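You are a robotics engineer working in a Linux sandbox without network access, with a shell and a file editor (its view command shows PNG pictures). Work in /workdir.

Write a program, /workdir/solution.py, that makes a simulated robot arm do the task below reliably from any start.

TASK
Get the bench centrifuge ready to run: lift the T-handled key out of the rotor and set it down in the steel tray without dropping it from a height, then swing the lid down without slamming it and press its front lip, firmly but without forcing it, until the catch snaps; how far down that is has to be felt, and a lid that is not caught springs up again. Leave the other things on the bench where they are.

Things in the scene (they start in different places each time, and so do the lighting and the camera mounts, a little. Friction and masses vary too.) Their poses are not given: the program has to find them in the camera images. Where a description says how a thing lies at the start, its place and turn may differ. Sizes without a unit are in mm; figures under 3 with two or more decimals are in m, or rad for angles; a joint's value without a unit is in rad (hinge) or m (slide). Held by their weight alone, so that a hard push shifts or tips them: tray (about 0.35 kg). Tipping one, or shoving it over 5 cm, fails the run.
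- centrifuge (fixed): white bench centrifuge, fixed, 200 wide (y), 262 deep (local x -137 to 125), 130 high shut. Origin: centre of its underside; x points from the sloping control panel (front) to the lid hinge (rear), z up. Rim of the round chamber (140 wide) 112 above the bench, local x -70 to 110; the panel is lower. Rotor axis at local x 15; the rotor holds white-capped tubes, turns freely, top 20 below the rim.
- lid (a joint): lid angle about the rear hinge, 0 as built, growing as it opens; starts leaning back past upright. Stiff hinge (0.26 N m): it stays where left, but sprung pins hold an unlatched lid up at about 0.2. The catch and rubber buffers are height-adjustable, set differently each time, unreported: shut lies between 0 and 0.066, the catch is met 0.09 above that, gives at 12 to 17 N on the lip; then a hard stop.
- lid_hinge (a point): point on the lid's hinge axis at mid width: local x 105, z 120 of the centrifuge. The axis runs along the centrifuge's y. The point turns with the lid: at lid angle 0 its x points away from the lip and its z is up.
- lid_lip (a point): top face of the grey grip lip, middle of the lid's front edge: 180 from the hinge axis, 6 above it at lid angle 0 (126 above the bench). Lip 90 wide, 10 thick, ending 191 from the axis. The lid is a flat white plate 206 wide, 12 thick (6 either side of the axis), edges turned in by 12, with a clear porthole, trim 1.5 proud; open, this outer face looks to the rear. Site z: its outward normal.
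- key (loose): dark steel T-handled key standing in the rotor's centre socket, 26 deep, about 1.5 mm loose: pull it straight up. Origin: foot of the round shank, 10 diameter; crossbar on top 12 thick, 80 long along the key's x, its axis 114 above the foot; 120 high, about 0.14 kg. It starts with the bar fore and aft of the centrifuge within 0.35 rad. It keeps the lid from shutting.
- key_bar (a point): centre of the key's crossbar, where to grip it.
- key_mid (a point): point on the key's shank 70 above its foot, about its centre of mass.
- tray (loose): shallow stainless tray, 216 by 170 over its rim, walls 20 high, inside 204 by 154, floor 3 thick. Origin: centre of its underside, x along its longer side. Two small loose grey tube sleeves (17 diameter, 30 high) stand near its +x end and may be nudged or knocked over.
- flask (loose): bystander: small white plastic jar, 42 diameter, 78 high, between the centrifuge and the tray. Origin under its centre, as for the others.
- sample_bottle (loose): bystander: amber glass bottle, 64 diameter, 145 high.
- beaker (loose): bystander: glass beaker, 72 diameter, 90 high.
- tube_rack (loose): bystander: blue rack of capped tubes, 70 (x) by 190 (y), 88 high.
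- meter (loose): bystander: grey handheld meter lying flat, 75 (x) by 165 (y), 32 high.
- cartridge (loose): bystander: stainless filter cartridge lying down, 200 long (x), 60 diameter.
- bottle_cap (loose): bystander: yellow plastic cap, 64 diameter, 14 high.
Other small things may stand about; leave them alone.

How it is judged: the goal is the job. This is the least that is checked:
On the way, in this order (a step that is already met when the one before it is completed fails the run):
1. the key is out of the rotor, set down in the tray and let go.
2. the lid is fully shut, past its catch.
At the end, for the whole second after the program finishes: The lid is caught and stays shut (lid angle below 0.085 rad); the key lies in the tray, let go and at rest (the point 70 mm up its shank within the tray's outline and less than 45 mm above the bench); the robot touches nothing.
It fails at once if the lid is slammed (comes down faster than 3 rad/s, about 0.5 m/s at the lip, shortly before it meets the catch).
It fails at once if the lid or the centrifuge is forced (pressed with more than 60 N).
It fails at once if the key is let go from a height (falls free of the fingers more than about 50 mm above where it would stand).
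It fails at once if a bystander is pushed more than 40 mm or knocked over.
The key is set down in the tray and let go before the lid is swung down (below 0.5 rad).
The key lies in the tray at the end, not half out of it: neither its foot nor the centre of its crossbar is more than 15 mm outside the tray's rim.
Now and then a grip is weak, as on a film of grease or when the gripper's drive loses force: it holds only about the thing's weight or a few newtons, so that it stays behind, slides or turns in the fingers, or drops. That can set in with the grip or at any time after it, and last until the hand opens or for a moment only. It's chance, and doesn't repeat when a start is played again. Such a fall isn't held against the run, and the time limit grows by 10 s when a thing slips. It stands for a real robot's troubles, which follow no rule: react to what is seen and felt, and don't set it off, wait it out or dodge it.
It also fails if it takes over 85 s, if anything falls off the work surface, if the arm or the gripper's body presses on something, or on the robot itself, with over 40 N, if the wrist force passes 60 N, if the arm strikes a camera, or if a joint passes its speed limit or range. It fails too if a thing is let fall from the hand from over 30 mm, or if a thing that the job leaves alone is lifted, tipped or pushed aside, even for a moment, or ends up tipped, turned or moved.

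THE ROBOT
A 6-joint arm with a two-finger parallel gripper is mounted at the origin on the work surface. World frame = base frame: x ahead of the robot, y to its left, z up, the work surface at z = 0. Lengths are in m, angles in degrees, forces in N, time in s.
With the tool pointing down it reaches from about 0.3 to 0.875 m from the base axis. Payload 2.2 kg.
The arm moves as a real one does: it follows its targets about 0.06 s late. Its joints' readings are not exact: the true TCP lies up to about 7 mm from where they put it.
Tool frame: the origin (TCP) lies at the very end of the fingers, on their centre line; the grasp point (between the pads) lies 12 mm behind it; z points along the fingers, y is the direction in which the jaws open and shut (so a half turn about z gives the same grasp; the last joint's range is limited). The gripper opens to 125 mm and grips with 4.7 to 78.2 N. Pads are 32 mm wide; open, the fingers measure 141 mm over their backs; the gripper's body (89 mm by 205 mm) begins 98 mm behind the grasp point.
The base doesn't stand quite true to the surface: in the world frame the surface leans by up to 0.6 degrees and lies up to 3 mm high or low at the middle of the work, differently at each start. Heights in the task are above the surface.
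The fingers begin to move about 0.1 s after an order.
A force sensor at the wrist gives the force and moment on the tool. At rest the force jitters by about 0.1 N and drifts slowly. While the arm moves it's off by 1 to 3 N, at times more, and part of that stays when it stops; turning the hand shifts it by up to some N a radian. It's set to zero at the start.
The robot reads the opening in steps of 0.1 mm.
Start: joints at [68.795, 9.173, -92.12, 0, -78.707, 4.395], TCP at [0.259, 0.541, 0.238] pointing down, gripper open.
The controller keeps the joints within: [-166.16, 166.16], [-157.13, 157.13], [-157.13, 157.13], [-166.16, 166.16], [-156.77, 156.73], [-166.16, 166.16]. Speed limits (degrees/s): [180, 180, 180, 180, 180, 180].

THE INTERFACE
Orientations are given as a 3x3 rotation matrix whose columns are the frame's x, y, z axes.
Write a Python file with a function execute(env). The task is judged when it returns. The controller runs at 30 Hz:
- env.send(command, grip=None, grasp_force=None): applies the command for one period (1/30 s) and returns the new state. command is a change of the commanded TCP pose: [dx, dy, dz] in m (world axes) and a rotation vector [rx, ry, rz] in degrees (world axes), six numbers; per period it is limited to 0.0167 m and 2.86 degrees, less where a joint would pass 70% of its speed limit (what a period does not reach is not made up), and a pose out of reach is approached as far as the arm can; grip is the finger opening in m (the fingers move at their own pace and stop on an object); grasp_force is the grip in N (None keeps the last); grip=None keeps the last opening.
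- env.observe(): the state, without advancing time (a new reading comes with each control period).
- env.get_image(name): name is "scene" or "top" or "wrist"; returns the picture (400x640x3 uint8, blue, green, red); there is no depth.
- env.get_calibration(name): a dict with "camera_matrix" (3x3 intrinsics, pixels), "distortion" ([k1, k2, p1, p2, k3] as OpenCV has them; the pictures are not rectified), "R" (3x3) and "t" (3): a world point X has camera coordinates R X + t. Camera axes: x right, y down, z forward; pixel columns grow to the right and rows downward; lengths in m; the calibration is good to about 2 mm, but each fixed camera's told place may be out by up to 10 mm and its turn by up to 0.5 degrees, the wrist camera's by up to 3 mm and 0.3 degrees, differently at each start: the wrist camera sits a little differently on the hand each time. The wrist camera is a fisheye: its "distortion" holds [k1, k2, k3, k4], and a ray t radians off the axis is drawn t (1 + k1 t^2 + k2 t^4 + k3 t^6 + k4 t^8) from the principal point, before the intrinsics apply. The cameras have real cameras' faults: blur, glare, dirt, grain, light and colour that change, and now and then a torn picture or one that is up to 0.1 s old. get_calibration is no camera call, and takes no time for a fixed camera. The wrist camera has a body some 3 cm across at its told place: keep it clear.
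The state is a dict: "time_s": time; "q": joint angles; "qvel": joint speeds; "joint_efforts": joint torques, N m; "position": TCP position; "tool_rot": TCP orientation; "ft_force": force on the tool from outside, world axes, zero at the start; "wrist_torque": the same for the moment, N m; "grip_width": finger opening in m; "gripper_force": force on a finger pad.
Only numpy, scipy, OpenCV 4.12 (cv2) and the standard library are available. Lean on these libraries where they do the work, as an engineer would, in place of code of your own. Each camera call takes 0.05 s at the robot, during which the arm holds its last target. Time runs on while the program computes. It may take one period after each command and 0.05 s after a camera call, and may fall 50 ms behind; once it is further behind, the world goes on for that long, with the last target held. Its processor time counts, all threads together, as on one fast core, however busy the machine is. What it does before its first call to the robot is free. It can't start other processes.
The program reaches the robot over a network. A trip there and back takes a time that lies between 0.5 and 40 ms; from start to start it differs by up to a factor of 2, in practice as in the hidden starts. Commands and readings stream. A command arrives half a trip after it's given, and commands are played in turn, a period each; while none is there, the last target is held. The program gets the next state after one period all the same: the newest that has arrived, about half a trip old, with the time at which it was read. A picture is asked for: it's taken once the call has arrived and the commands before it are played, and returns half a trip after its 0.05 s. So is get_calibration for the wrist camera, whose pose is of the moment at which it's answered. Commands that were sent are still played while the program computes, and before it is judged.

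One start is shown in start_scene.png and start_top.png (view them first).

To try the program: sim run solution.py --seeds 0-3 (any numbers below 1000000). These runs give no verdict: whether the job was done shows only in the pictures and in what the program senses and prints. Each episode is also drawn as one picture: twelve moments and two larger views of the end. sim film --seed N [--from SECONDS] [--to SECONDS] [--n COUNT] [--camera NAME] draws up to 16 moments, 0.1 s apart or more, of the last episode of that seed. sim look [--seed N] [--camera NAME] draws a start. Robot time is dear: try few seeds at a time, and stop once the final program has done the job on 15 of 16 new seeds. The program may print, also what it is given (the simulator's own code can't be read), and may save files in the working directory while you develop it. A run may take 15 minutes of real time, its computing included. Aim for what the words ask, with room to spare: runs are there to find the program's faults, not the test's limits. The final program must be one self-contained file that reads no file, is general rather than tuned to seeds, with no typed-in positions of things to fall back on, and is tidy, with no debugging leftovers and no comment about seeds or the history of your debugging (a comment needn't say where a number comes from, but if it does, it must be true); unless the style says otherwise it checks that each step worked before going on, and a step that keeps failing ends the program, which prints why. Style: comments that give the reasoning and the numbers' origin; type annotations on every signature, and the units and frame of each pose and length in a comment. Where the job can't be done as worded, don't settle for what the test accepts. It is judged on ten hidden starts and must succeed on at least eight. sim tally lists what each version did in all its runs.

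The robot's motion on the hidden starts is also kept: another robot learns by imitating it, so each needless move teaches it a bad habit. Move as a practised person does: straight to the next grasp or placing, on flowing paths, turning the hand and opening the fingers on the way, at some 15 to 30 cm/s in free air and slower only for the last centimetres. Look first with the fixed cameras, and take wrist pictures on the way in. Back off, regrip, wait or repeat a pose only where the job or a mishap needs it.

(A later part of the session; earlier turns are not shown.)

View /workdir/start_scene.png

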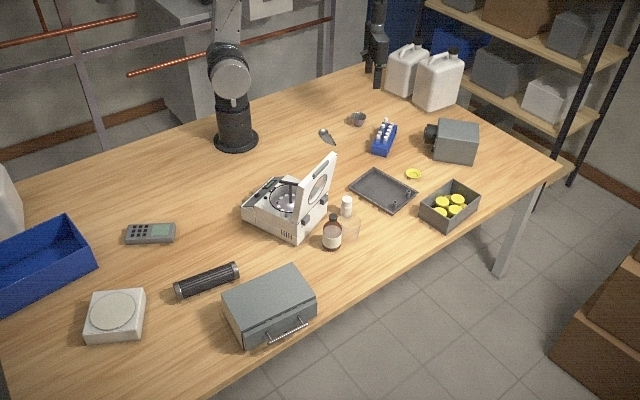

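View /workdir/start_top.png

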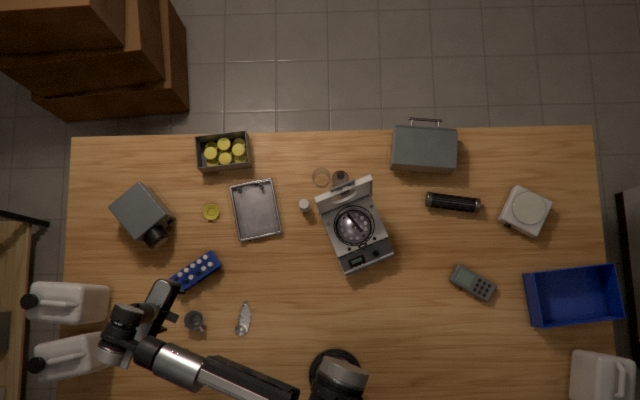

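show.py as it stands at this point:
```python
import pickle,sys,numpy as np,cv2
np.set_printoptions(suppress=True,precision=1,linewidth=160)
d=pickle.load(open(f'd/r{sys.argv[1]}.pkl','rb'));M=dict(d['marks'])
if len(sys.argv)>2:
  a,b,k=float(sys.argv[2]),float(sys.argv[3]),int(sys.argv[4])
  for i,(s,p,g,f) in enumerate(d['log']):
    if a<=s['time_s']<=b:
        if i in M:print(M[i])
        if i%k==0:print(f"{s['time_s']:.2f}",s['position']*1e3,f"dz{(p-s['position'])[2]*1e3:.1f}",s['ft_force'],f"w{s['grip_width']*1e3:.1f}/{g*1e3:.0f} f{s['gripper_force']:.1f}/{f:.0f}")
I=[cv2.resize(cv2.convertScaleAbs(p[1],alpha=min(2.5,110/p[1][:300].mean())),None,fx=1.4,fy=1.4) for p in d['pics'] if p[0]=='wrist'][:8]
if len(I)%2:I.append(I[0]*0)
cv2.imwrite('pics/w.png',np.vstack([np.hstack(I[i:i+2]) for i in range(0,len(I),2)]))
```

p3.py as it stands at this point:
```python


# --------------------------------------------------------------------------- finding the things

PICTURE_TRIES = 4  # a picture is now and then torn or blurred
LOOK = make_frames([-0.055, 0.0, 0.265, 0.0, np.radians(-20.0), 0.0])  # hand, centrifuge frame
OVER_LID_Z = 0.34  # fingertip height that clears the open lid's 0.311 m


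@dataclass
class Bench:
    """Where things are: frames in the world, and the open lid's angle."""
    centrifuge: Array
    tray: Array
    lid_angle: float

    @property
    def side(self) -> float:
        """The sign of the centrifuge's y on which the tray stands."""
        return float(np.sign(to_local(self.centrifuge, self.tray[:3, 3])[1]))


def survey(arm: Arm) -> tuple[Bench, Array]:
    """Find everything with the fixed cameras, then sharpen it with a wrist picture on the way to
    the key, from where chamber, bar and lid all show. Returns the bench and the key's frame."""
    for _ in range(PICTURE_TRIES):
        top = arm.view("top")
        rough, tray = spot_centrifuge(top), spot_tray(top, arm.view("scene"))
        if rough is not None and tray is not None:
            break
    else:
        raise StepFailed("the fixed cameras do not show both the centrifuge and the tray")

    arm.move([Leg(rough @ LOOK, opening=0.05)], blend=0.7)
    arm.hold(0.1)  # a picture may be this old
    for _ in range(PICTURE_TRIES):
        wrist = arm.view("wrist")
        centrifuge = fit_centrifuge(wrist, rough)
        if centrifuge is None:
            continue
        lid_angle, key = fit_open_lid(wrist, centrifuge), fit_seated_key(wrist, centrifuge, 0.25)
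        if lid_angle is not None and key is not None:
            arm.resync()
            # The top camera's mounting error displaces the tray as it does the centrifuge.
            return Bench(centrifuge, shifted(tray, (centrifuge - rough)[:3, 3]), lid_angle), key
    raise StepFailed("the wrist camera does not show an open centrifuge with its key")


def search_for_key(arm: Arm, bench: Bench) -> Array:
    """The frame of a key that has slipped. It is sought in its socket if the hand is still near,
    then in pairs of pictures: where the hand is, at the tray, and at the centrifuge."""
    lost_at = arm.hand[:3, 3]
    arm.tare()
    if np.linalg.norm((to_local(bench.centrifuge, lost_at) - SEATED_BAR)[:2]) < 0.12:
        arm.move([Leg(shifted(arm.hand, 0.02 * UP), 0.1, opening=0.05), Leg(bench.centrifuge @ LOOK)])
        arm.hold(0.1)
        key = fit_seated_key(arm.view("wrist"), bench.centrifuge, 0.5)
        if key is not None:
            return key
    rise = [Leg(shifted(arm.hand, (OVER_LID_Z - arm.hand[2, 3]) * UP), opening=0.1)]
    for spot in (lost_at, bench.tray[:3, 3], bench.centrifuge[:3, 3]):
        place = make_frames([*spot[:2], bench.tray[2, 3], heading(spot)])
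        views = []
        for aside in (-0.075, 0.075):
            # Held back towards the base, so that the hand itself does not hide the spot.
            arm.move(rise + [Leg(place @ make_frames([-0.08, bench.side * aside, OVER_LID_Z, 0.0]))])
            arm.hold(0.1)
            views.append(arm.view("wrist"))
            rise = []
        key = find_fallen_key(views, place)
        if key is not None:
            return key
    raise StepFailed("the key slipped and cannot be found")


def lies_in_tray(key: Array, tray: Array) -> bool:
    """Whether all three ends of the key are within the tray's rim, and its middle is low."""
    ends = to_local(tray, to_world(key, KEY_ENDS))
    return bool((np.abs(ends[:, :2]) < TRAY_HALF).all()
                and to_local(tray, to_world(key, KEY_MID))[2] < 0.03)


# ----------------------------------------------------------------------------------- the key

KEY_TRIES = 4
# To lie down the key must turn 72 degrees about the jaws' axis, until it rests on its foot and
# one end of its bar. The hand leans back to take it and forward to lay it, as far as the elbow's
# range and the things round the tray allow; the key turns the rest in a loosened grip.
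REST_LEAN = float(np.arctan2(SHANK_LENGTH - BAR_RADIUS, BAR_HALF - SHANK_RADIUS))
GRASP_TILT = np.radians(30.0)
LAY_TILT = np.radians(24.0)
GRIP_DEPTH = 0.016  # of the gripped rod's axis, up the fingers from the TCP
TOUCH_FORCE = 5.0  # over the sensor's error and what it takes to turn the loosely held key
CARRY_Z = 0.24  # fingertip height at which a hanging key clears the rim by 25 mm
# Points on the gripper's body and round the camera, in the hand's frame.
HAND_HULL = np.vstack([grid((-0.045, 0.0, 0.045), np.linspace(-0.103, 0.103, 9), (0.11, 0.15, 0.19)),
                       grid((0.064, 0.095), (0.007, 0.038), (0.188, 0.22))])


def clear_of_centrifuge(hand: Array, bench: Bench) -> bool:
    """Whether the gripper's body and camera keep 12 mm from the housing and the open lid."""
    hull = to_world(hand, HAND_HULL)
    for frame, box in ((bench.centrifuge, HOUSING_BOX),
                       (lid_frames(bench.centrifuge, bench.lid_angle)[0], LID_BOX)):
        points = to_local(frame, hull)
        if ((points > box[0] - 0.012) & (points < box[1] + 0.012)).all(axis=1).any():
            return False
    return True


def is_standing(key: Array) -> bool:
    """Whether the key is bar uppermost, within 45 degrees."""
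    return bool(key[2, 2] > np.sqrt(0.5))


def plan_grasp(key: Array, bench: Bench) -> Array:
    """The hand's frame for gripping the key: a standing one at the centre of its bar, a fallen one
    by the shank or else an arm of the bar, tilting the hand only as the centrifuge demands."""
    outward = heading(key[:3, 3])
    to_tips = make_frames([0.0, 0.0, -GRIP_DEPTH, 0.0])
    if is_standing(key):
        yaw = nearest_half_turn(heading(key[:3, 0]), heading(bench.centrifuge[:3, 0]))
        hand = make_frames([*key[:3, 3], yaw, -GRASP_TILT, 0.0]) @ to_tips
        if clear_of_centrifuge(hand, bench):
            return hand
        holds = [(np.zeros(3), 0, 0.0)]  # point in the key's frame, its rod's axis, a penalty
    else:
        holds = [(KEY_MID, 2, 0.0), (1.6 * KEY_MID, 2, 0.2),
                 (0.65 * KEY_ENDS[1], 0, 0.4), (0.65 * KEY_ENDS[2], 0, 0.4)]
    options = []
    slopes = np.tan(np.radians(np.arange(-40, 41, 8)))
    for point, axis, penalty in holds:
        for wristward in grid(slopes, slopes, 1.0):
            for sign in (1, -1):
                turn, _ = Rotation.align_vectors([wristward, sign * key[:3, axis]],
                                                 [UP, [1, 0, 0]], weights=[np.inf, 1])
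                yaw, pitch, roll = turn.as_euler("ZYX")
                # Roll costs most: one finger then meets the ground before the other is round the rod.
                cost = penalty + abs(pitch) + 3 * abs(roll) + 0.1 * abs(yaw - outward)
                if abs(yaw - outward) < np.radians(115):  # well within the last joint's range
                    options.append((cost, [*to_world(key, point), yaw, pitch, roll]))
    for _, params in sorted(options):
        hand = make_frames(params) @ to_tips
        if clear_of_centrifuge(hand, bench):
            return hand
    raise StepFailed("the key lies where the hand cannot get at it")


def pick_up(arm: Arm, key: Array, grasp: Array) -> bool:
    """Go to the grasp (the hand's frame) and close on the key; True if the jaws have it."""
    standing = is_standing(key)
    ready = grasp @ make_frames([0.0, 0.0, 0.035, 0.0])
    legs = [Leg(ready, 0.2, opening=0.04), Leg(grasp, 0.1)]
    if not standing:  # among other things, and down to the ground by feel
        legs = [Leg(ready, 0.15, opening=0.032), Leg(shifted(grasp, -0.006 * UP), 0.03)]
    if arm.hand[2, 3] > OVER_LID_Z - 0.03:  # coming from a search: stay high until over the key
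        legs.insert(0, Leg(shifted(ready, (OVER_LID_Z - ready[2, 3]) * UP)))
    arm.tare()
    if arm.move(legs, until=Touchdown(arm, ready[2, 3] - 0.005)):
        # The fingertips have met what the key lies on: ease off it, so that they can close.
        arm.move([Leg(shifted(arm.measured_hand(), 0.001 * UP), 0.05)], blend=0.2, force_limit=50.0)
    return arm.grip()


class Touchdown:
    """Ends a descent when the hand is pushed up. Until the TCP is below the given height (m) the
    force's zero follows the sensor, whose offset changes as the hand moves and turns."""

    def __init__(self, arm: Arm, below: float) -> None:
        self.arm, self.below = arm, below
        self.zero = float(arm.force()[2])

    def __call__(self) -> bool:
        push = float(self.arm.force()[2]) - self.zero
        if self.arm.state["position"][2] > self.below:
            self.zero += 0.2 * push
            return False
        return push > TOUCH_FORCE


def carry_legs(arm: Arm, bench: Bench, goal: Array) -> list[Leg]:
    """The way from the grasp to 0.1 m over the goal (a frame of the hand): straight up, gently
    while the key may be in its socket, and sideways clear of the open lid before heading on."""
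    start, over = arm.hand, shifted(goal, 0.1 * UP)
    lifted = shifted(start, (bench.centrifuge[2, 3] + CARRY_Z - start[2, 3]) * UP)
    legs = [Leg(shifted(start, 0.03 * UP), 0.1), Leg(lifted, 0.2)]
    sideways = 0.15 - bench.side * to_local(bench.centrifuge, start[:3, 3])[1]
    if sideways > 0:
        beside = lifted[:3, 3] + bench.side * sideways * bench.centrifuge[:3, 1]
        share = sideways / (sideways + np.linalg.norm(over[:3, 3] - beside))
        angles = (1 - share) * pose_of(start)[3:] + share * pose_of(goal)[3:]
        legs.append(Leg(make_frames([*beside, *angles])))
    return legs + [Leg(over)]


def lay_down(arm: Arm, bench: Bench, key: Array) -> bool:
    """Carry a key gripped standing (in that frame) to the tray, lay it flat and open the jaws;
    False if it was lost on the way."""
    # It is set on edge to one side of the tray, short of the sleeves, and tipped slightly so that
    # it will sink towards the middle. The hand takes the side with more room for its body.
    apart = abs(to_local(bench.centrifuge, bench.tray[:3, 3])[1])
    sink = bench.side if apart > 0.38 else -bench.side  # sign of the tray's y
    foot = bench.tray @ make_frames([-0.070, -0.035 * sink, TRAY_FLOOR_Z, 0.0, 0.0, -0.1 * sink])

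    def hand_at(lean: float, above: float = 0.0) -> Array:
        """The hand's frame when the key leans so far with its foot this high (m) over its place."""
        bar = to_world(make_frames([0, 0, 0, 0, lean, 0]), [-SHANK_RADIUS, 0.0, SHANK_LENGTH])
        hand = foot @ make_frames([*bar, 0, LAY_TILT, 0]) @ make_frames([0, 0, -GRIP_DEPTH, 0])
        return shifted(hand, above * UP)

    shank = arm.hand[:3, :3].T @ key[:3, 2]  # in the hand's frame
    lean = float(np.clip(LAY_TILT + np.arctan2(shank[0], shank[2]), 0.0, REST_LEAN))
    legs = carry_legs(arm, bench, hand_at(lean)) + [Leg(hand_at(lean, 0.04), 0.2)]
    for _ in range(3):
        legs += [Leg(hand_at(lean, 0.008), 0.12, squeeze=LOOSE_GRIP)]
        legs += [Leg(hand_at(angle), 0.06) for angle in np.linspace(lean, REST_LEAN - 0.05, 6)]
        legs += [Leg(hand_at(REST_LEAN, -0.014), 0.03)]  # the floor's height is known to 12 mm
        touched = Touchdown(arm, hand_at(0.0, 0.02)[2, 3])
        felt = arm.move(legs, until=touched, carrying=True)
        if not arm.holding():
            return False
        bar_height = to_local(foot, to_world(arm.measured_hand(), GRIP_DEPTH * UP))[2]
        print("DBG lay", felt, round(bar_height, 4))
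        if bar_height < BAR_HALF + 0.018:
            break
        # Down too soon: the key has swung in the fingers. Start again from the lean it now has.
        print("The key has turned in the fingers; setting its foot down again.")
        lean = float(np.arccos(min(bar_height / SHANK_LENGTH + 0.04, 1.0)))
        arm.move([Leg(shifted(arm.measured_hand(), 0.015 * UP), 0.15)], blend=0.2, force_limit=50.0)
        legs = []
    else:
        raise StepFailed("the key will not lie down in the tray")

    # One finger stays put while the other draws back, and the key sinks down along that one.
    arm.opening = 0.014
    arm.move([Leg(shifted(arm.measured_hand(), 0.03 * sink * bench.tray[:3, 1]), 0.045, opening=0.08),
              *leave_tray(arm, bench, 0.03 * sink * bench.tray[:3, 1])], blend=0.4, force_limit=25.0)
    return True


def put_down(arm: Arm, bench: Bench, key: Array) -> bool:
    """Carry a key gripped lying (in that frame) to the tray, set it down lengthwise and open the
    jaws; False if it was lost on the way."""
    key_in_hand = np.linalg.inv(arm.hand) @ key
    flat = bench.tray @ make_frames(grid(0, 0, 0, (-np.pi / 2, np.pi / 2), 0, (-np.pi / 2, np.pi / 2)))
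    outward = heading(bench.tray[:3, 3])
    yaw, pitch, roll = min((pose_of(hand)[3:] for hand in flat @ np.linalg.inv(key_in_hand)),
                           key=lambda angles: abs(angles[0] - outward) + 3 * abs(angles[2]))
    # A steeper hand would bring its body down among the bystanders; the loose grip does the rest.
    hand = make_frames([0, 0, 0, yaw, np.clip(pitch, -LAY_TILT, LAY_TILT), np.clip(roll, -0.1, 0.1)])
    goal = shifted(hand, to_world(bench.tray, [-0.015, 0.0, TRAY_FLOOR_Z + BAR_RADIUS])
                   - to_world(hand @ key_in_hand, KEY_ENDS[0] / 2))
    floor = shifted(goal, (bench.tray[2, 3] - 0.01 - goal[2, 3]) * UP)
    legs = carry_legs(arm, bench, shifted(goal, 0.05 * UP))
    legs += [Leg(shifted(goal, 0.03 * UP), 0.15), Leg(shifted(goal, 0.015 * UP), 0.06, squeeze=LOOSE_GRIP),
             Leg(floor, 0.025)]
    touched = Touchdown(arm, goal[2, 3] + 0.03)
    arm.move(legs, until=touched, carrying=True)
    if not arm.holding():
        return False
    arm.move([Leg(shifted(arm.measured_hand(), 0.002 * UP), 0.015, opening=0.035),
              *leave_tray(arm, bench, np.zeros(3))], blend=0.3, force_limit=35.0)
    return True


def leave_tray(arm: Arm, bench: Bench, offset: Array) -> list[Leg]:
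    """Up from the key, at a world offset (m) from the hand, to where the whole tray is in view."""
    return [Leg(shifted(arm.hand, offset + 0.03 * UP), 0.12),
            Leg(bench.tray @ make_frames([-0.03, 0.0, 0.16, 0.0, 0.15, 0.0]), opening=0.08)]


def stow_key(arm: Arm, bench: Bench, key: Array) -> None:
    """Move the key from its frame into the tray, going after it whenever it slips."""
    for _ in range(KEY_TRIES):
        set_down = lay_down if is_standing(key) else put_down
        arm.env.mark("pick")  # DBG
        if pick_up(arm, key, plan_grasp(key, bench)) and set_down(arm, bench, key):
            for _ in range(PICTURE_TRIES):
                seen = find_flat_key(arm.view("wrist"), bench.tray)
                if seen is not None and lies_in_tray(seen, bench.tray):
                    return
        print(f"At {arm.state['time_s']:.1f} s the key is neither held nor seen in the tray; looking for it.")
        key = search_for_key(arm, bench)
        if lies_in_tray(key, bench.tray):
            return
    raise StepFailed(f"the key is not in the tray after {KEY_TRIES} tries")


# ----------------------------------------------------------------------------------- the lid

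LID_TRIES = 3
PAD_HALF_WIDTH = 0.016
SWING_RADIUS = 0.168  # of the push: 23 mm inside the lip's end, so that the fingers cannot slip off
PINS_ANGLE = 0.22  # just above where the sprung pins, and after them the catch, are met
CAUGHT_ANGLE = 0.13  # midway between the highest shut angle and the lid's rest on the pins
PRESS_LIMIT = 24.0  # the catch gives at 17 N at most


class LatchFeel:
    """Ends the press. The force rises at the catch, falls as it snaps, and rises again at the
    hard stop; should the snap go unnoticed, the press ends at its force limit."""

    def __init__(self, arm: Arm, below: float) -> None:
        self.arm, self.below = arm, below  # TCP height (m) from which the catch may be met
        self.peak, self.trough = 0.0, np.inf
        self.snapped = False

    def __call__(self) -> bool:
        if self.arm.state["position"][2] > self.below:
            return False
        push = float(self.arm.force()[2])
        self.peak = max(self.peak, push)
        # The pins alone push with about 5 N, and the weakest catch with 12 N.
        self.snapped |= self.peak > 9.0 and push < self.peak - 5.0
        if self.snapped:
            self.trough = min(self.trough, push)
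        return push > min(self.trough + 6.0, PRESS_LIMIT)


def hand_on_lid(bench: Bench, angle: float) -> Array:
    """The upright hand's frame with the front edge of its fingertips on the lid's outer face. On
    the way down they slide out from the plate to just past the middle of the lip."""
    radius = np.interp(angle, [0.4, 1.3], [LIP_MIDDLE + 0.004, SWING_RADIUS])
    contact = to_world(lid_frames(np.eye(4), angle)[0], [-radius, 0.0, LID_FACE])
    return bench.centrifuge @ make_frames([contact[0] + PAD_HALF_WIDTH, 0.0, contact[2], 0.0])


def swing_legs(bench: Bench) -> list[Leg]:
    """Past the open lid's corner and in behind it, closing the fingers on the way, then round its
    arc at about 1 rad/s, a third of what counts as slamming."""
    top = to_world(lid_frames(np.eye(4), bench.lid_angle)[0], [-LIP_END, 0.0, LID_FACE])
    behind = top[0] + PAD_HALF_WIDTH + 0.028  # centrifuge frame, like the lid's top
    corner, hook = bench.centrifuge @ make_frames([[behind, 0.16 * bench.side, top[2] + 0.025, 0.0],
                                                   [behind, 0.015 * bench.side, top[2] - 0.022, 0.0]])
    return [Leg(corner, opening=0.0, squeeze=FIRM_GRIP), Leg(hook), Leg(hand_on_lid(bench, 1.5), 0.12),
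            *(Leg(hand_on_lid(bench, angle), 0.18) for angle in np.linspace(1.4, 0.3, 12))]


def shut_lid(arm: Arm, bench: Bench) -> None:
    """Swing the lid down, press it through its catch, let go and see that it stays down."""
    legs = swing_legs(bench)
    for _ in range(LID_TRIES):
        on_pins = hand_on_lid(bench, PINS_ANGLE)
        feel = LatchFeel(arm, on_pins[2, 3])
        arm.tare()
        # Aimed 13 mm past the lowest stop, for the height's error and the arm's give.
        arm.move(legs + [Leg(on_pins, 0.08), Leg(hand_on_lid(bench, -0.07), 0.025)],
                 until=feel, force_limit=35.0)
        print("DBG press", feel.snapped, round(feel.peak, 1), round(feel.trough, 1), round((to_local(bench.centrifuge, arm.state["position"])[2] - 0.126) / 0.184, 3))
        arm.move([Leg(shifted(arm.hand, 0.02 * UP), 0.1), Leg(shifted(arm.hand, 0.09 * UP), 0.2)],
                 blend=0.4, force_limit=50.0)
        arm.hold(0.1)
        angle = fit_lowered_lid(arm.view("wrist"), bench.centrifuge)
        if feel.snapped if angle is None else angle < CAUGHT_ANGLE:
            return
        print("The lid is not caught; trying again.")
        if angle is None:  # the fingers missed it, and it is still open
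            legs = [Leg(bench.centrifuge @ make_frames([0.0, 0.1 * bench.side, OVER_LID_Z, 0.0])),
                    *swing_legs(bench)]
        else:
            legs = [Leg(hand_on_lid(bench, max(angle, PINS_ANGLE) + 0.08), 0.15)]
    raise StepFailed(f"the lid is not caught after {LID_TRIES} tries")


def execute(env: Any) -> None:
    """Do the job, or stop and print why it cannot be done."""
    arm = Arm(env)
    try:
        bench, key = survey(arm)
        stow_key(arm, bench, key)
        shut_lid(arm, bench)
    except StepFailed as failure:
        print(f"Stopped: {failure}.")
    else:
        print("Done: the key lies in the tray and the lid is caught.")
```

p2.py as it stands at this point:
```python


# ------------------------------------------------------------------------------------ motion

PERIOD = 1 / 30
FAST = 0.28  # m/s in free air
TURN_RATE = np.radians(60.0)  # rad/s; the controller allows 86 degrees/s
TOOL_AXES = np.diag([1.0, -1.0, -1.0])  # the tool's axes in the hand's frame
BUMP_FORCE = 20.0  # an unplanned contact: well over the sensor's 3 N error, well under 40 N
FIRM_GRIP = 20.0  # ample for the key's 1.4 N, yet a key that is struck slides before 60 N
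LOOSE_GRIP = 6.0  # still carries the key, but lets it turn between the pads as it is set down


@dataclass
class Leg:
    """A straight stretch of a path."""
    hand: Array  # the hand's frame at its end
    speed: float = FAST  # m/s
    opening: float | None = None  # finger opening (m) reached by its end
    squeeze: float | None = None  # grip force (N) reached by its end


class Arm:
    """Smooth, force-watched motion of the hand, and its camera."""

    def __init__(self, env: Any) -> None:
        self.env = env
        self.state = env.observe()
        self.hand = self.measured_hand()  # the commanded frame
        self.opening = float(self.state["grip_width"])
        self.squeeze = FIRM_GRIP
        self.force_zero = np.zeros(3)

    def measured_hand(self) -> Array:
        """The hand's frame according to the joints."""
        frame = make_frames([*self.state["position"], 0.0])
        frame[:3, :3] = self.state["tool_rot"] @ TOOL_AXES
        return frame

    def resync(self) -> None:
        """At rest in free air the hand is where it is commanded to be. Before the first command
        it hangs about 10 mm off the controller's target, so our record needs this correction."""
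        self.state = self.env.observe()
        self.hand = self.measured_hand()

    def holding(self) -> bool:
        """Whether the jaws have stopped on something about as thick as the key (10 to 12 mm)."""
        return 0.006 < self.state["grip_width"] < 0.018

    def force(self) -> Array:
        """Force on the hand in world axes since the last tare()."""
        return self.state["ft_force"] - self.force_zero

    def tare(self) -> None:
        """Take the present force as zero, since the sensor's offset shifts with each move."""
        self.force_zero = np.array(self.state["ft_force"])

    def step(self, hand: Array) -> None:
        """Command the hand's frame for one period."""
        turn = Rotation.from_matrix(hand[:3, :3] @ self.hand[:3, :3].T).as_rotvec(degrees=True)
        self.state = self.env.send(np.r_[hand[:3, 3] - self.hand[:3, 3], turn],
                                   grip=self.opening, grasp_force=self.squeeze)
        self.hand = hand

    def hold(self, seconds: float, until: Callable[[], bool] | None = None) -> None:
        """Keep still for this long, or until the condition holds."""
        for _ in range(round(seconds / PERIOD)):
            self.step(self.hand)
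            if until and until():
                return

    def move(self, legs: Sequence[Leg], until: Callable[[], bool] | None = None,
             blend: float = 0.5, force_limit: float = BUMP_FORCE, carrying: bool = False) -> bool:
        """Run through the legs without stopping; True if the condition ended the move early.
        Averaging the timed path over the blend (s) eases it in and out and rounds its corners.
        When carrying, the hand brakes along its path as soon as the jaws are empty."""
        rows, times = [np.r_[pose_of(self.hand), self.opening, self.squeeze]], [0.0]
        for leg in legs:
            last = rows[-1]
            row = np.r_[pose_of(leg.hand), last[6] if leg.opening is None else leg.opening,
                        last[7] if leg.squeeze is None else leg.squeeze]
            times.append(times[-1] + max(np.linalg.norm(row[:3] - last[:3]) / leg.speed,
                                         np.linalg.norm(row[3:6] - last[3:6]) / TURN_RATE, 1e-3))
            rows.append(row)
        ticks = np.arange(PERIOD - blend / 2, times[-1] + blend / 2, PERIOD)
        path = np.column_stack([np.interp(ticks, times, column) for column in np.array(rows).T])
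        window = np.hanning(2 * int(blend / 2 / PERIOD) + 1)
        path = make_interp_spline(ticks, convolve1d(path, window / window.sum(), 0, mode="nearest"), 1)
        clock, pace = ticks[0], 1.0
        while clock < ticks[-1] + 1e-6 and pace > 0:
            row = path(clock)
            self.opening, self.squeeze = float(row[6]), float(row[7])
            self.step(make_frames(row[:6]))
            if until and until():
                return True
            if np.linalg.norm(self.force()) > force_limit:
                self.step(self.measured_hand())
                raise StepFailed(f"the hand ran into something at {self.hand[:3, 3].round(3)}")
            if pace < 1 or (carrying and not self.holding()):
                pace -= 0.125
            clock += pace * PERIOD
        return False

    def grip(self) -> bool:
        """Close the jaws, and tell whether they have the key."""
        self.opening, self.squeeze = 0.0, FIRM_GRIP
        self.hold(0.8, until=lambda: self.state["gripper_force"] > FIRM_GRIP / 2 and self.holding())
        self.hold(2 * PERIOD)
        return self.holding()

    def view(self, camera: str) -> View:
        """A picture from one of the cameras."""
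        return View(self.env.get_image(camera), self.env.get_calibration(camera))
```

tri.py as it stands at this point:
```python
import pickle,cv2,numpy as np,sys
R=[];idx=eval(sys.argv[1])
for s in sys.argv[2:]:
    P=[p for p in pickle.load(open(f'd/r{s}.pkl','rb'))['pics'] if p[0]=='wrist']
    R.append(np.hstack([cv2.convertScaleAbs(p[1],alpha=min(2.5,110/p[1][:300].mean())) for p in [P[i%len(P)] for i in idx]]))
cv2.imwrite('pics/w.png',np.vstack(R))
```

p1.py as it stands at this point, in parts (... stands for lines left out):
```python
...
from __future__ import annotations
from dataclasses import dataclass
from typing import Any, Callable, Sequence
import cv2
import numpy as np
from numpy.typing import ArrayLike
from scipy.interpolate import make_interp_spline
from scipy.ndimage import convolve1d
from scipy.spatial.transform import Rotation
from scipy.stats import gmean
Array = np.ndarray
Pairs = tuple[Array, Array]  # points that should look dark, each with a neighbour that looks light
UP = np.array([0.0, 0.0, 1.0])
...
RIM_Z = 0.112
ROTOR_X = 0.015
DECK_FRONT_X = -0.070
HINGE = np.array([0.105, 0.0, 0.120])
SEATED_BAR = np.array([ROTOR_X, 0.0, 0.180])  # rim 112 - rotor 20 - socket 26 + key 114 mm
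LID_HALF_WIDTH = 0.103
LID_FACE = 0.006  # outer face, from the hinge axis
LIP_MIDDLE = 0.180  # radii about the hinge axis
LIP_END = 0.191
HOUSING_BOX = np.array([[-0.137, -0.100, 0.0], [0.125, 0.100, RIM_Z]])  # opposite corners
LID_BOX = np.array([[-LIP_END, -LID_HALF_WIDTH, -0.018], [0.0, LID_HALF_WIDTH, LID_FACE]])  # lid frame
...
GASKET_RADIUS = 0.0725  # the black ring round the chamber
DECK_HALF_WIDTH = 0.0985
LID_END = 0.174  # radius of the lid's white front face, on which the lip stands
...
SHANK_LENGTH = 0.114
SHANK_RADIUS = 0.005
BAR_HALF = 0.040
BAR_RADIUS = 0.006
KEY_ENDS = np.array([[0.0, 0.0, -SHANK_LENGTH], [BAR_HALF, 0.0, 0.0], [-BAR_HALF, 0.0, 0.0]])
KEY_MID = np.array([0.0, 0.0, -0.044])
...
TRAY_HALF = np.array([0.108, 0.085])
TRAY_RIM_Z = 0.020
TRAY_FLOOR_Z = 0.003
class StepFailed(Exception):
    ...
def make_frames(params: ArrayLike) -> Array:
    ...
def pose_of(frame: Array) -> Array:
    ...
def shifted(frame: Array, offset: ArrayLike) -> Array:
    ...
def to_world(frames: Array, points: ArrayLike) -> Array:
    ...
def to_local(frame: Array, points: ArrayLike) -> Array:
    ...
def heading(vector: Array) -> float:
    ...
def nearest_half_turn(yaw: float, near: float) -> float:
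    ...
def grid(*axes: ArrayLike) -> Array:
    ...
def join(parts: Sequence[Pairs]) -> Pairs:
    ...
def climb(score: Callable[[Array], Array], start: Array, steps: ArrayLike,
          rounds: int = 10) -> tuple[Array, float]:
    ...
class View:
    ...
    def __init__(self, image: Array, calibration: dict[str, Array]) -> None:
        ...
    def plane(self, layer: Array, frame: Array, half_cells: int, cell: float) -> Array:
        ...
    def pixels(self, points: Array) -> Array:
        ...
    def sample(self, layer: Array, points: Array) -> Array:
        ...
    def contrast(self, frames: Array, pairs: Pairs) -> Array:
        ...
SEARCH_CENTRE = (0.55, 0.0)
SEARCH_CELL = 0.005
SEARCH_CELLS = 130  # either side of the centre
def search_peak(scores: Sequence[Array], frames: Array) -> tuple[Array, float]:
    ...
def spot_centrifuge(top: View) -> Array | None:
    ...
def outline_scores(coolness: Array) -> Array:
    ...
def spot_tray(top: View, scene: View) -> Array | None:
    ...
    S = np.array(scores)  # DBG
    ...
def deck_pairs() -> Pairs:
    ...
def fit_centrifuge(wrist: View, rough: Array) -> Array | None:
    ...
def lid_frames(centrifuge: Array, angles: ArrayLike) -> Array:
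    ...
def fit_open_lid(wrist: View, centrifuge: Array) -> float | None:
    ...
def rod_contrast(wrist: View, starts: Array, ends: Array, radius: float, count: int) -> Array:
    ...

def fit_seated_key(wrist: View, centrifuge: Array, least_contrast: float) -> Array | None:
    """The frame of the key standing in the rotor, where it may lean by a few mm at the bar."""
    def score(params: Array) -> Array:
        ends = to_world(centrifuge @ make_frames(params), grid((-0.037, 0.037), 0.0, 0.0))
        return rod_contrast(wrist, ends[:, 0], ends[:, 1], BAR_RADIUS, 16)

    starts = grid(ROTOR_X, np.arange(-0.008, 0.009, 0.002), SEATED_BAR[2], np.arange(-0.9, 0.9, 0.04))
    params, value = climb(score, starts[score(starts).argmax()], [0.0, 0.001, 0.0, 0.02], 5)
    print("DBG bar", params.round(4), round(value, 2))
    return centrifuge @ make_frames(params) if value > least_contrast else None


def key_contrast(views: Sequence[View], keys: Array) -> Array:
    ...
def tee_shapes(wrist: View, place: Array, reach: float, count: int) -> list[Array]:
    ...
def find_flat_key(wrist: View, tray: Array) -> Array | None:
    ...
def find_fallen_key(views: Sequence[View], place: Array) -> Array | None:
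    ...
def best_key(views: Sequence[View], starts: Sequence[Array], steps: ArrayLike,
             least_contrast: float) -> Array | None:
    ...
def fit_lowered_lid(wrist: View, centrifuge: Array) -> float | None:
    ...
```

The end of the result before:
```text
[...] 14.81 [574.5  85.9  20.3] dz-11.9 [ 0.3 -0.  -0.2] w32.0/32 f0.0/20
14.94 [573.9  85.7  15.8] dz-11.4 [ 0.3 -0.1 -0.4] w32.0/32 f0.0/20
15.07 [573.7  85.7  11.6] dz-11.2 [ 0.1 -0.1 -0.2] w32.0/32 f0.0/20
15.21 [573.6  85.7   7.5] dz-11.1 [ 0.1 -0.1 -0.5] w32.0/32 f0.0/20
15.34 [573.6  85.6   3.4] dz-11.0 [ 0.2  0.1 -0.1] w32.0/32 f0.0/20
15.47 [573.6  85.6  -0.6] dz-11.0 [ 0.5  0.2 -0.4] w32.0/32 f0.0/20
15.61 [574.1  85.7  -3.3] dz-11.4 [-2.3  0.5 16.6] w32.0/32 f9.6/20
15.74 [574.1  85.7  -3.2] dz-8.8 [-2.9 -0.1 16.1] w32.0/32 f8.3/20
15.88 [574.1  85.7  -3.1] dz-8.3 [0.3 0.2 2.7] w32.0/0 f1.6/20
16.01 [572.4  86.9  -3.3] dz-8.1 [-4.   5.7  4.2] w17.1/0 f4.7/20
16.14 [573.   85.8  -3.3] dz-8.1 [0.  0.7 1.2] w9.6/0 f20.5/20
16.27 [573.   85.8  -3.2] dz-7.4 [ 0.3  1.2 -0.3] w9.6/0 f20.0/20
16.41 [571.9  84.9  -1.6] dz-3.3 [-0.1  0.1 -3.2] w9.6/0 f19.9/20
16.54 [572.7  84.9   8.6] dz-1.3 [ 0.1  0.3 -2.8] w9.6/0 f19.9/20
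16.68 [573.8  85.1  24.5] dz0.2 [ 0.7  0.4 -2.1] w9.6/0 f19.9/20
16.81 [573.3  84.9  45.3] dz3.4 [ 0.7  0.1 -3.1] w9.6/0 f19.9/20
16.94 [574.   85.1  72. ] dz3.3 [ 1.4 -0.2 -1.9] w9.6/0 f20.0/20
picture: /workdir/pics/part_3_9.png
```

```bash
cd /workdir; python3 - <<'E'
s=open('p3.py').read()
s=s.replace('''def is_standing(''','''def clear_of_tray_wall(hand: Array, tray: Array) -> bool:
    """Whether the fingers can close without taking the tray's wall along with the key."""
    sweep = to_local(tray, to_world(hand, FINGER_SWEEP))
    outside_rim = (np.abs(sweep[:, :2]) - TRAY_HALF).max(axis=1)
    return not ((-0.011 < outside_rim) & (outside_rim < 0.004) & (sweep[:, 2] < 2 * TRAY_RIM_Z)).any()


def is_standing(''')
s=s.replace('''(0.188, 0.22))])
''','''(0.188, 0.22))])
# What the fingertips sweep over when they close on a fallen key, in the hand's frame.
FINGER_SWEEP = grid(np.linspace(-0.016, 0.016, 5), np.linspace(-0.024, 0.024, 7), 0.0)
''')
s=s.replace('''[(KEY_MID, 2, 0.0), (1.6 * KEY_MID, 2, 0.2),
                 (0.65 * KEY_ENDS[1], 0, 0.4), (0.65 * KEY_ENDS[2], 0, 0.4)]''','''[(KEY_MID, 2, 0.0), (0.7 * KEY_MID, 2, 0.1), (1.5 * KEY_MID, 2, 0.2),
                 (2.0 * KEY_MID, 2, 0.5), (0.65 * KEY_ENDS[1], 0, 0.9), (0.65 * KEY_ENDS[2], 0, 0.9)]''')
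s=s.replace('''        if clear_of_centrifuge(hand, bench):
            return hand
    raise''','''        if clear_of_centrifuge(hand, bench) and clear_of_tray_wall(hand, bench.tray):
            return hand
    raise''')
a=s.index("def pick_up");b=s.index("class Touchdown");c=s.index("def carry_legs")
s=s[:a]+s[b:c]+'''def pick_up(arm: Arm, bench: Bench, key: Array) -> bool:
    """Go to the key in that frame and close on it; True if the jaws have it."""
    grasp = plan_grasp(key, bench)
    ready = grasp @ make_frames([0.0, 0.0, 0.035, 0.0])
    if is_standing(key):
        legs = [Leg(ready, 0.2, opening=0.04), Leg(grasp, 0.1)]
    else:
        # Its height is known less well. If it lies low, feel down to the ground beside it.
        over_bench = grasp[2, 3] - bench.tray[2, 3]
        further = over_bench + 0.012 if over_bench < TRAY_RIM_Z else 0.006
        legs = [Leg(ready, 0.15, opening=0.032), Leg(shifted(grasp, -further * UP), 0.025)]
    if arm.hand[2, 3] > OVER_LID_Z - 0.03:  # coming from a search: stay high until over the key
        legs.insert(0, Leg(shifted(ready, (OVER_LID_Z - ready[2, 3]) * UP)))
    arm.tare()
    if arm.move(legs, until=Touchdown(arm, ready[2, 3] - 0.005)):
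        # The fingertips have met what the key lies on: ease off it, so that they can close.
        arm.move([Leg(shifted(arm.measured_hand(), 0.0015 * UP), 0.05)],
                 blend=0.2, force_limit=BACK_OFF_FORCE)
    return arm.grip()


'''+s[c:]
s=s.replace("pick_up(arm, key, plan_grasp(key, bench))","pick_up(arm, bench, key)").replace("force_limit=50.0","force_limit=BACK_OFF_FORCE").replace("blend=0.4, force_limit=25.0","blend=0.4, force_limit=BACK_OFF_FORCE").replace("blend=0.3, force_limit=35.0","blend=0.3, force_limit=BACK_OFF_FORCE")
open('p3.py','w').write(s)
s=open('p2.py').read()
s=s.replace("FIRM_GRIP = ","BACK_OFF_FORCE = 45.0  # the limit while easing off a contact, whose force lingers at first\nFIRM_GRIP = ",1)
open('p2.py','w').write(s)
E
sed -i 's/np.arange(-0.008, 0.009, 0.002)/np.arange(-0.01, 0.011, 0.002)/' p1.py
cat > t3.py <<'E'
from p1 import *
import pickle,sys
for s in sys.argv[1:]:
    P=pickle.load(open(f'd/r{s}.pkl','rb'))['pics'];V=[View(p[1],p[2]) for p in P];print('seed',s)
    c=fit_centrifuge(V[2],spot_centrifuge(V[0]))
    for v in V[2:5]:fit_seated_key(v,c,0)
E
python3 t3.py 6b 10e 9c | grep -E 'seed|bar'
cat p1.py p2.py p3.py harness.py | sed 's/^GRASP_TILT = .*/GRASP_TILT=0.0/; s/^LAY_TILT = .*/LAY_TILT=0.1/; s/    lean = float(np.clip(LAY.*/    lean = 0.94/; s/until=feel, force_limit/until=(feel if _ else (lambda: feel() or feel.peak>6)), force_limit/' > dev.py; sim run dev.py --seeds 14; mv d/new.pkl d/r14x.pkl; python3 tri.py 1,-2,-1 14x;  python3 show.py 14x 6.5 12 3
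```

View /workdir/pics/w.png

```text
seed 6b
DBG bar [ 0.015   0.0005  0.18   -0.34  ] 0.96
DBG bar [ 0.015   0.01    0.18   -0.2975] 0.07
DBG bar [ 0.015   0.0035  0.18   -0.26  ] 0.17
seed 10e
DBG bar [0.015  0.0002 0.18   0.055 ] 0.99
DBG bar [ 0.015  -0.0028  0.18    0.69  ] 0.23
DBG bar [0.015  0.0101 0.18   0.305 ] 0.23
seed 9c
DBG bar [ 1.50e-02  2.00e-04  1.80e-01 -3.45e-01] 0.98
DBG bar [ 0.015  -0.0055  0.18   -0.18  ] 0.14
DBG bar [ 0.015 -0.002  0.18  -0.28 ] 0.12
seed 14: ran (23.97 s, 0.22 s of it while the program computed)
  peaks (forces smoothed over 0.04 s; joint_speed as a share of its limit): {'wrist_N': 24.91, 'joint_speed': 0.37}
  printed:
    DBG spot 0.61
    DBG tray 0.72 second 0.3
    DBG fit [-0.0061 -0.0008  0.0028 -0.0031] 0.79
    DBG lid 1.66 0.96 0.2
    DBG bar [0.015  0.     0.18   0.0825] 0.82
    DBG lay True 0.1119
    The key has turned in the fingers; setting its foot down again.
    DBG lay True 0.0338
    DBG key [(0.94, [0.548, 0.227, 0.012]), (0.43, [0.414, 0.232, 0.012]), (0.3, [0.558, 0.148, 0.012])] [-0.  1.  0.]
    DBG press False 9.2 inf 0.102
    DBG shut 0.15 0.74 0.44
    The lid is not caught; trying again.
    DBG press True 12.5 3.7 0.017
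    DBG shut -0.005 0.73 0.36
    Done: the key lies in the tray and the lid is caught.
seed 14 drawn, picture: /workdir/pics/film_37_14.png
1 run
6.54 [435.7  66.7 241.2] dz-16.8 [-1.9  0.4 -1. ] w11.5/0 f20.0/20
6.64 [443.3  90.6 233.3] dz-18.4 [-0.2  0.2 -1.6] w11.5/0 f20.0/20
6.74 [455.4 113.2 222.5] dz-17.8 [ 0.2  0.5 -1.6] w11.5/0 f20.0/20
6.84 [467.9 135.8 211.4] dz-16.9 [-0.2  0.3 -3.3] w11.5/0 f20.0/20
6.94 [480.5 158.5 200.9] dz-16.7 [-0.6 -0.1 -2.5] w11.5/0 f20.0/20
7.04 [493.  181.3 190.4] dz-16.4 [-0.1  0.4 -2. ] w11.5/0 f20.0/20
7.14 [505.5 204.1 179.9] dz-16.5 [ 0.8  0.4 -1.8] w11.5/0 f20.0/20
7.24 [517.6 225.7 168.8] dz-17.9 [ 0.6  1.1 -1.5] w11.5/0 f20.0/20
7.34 [526.3 241.  154.9] dz-20.5 [ 0.6  2.3 -0.4] w11.5/0 f20.0/20
7.44 [529.5 246.8 137.3] dz-22.0 [-0.1  0.8 -2. ] w11.5/0 f19.8/20
7.54 [530.3 247.1 119.1] dz-21.8 [ 0.3 -0.  -1.3] w11.5/0 f18.5/19
7.64 [529.2 246.8 101.5] dz-19.1 [-0.   1.5 21.6] w11.6/0 f15.3/15
7.74 [536.3 248.5  97.7] dz-13.2 [ 6.4 -0.6 26.2] w11.6/0 f15.2/15
7.84 [533.6 248.4  98.5] dz-1.1 [ 4.6  1.8 -2.4] w11.6/0 f15.2/15
7.94 [525.8 245.8 107.1] dz0.0 [-2.6 -0.8 -3.4] w11.6/0 f15.2/15
8.04 [533.  248.5 119.2] dz-11.6 [2.2 1.1 1.6] w11.6/0 f15.2/15
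8.14 [530.4 247.4 117.4] dz-9.8 [-0.5  0.  -3.2] w11.6/0 f15.2/15
8.24 [529.9 247.1 117.3] dz-9.9 [ 1.4  0.8 -1.1] w11.6/0 f14.9/15
8.34 [525.1 244.7 116. ] dz-9.0 [ 1.   0.3 -2. ] w11.6/0 f14.2/14
8.44 [516.1 242.2 115.4] dz-9.0 [ 0.6 -0.2 -1.8] w11.6/0 f13.1/13
8.54 [504.2 240.3 115.4] dz-9.6 [-0.1 -0.4 -2. ] w11.6/0 f11.9/12
8.64 [492.4 237.9 115.1] dz-10.0 [-0.1 -0.2 -2.2] w11.8/0 f10.8/11
8.74 [480.7 235.6 114.6] dz-10.2 [ 0.7 -0.1 -1.8] w11.8/0 f9.6/10
8.84 [469.  233.2 114.1] dz-10.3 [ 0.3 -0.5 -1.8] w11.8/0 f8.4/8
8.94 [457.3 230.8 113.5] dz-10.6 [-0.4 -0.2 -2. ] w11.8/0 f7.3/7
9.04 [446.5 228.7 112.7] dz-11.8 [-0.8  0.1 -1.9] w11.8/0 f6.5/6
9.14 [439.6 227.8 110.2] dz-12.6 [-1.  -0.3 -2. ] w11.8/0 f6.1/6
9.24 [438.7 227.7 106.5] dz-11.7 [-0.7 -0.3 -1.9] w11.9/0 f6.0/6
9.34 [440.6 228.6 102.8] dz-9.0 [-0.8  0.5 -2.6] w11.8/0 f6.0/6
9.44 [446.7 229.8 101.5] dz-8.3 [ 0.1 -0.2 -2.3] w11.9/0 f6.0/6
9.54 [453.9 231.4 101.7] dz-9.0 [-0.1  0.2 -1.8] w11.9/0 f6.0/6
9.64 [460.3 232.5 101.2] dz-9.3 [-0.  -0.1 -2. ] w11.9/0 f6.0/6
9.74 [466.1 233.5 100.2] dz-9.8 [-0.2  0.2 -2. ] w11.9/0 f6.0/6
9.84 [471.4 234.4  98.6] dz-10.0 [ 0.1 -0.1 -1.8] w11.9/0 f6.0/6
9.94 [476.9 235.3  97.3] dz-10.6 [-0.3 -0.2  1.1] w11.9/0 f6.0/6
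10.04 [482.5 236.4  95.7] dz-11.0 [-0.3 -0.6  2. ] w11.9/0 f6.0/6
10.14 [488.6 237.7  93.6] dz-11.4 [ 0.8 -0.5  3.5] w11.9/0 f6.0/6
10.24 [494.3 239.   91.1] dz-11.8 [ 1.  -0.2  3.8] w11.9/0 f6.0/6
10.34 [498.8 240.1  87.6] dz-11.5 [ 1.4 -0.3  3. ] w11.9/0 f6.0/6
10.44 [502.7 240.9  83.6] dz-10.7 [ 0.5 -0.1  1.5] w11.9/0 f6.0/6
10.54 [507.2 241.9  80.1] dz-10.6 [ 0.3 -0.2  1.4] w11.9/0 f6.0/6
10.64 [512.1 243.2  76.6] dz-11.0 [ 0.2 -0.   1. ] w11.9/0 f6.0/6
10.74 [516.6 244.4  72.8] dz-11.4 [ 0.8 -0.   0.4] w11.9/0 f6.0/6
10.84 [520.6 245.5  68.5] dz-11.4 [0.5 0.2 0.2] w11.9/0 f6.0/6
10.94 [524.6 246.7  64.2] dz-11.4 [0.3 0.1 0.3] w11.9/0 f6.0/6
11.04 [528.5 247.9  59.8] dz-11.7 [ 0.5 -0.   0.3] w11.8/0 f6.0/6
11.14 [532.1 249.1  55.2] dz-12.0 [0.3 0.  0.2] w11.8/0 f6.0/6
11.24 [535.1 250.2  50.1] dz-12.1 [ 0.3 -0.2 -0.4] w11.8/0 f6.0/6
11.34 [537.8 251.2  45. ] dz-12.1 [ 0.3 -0.2 -0. ] w11.8/0 f6.0/6
11.44 [540.6 252.2  39.9] dz-11.8 [ 0.1  0.3 -0.4] w11.8/0 f6.0/6
11.54 [542.8 253.   35.3] dz-11.1 [-0.1 -0.3 -0.7] w11.8/0 f6.0/6
11.64 [543.8 253.4  31.7] dz-10.7 [ 0.4  0.2 -0.7] w11.8/0 f6.0/6
11.74 [544.3 253.6  28.9] dz-10.9 [ 0.1 -0.3 -0.4] w11.8/0 f6.0/6
11.84 [544.9 253.8  26.3] dz-11.2 [ 0.3 -0.1 -0.7] w11.8/0 f6.0/6
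11.94 [545.2 254.   23.5] dz-11.4 [-0.1 -0.5  6.6] w11.8/0 f6.0/6
```

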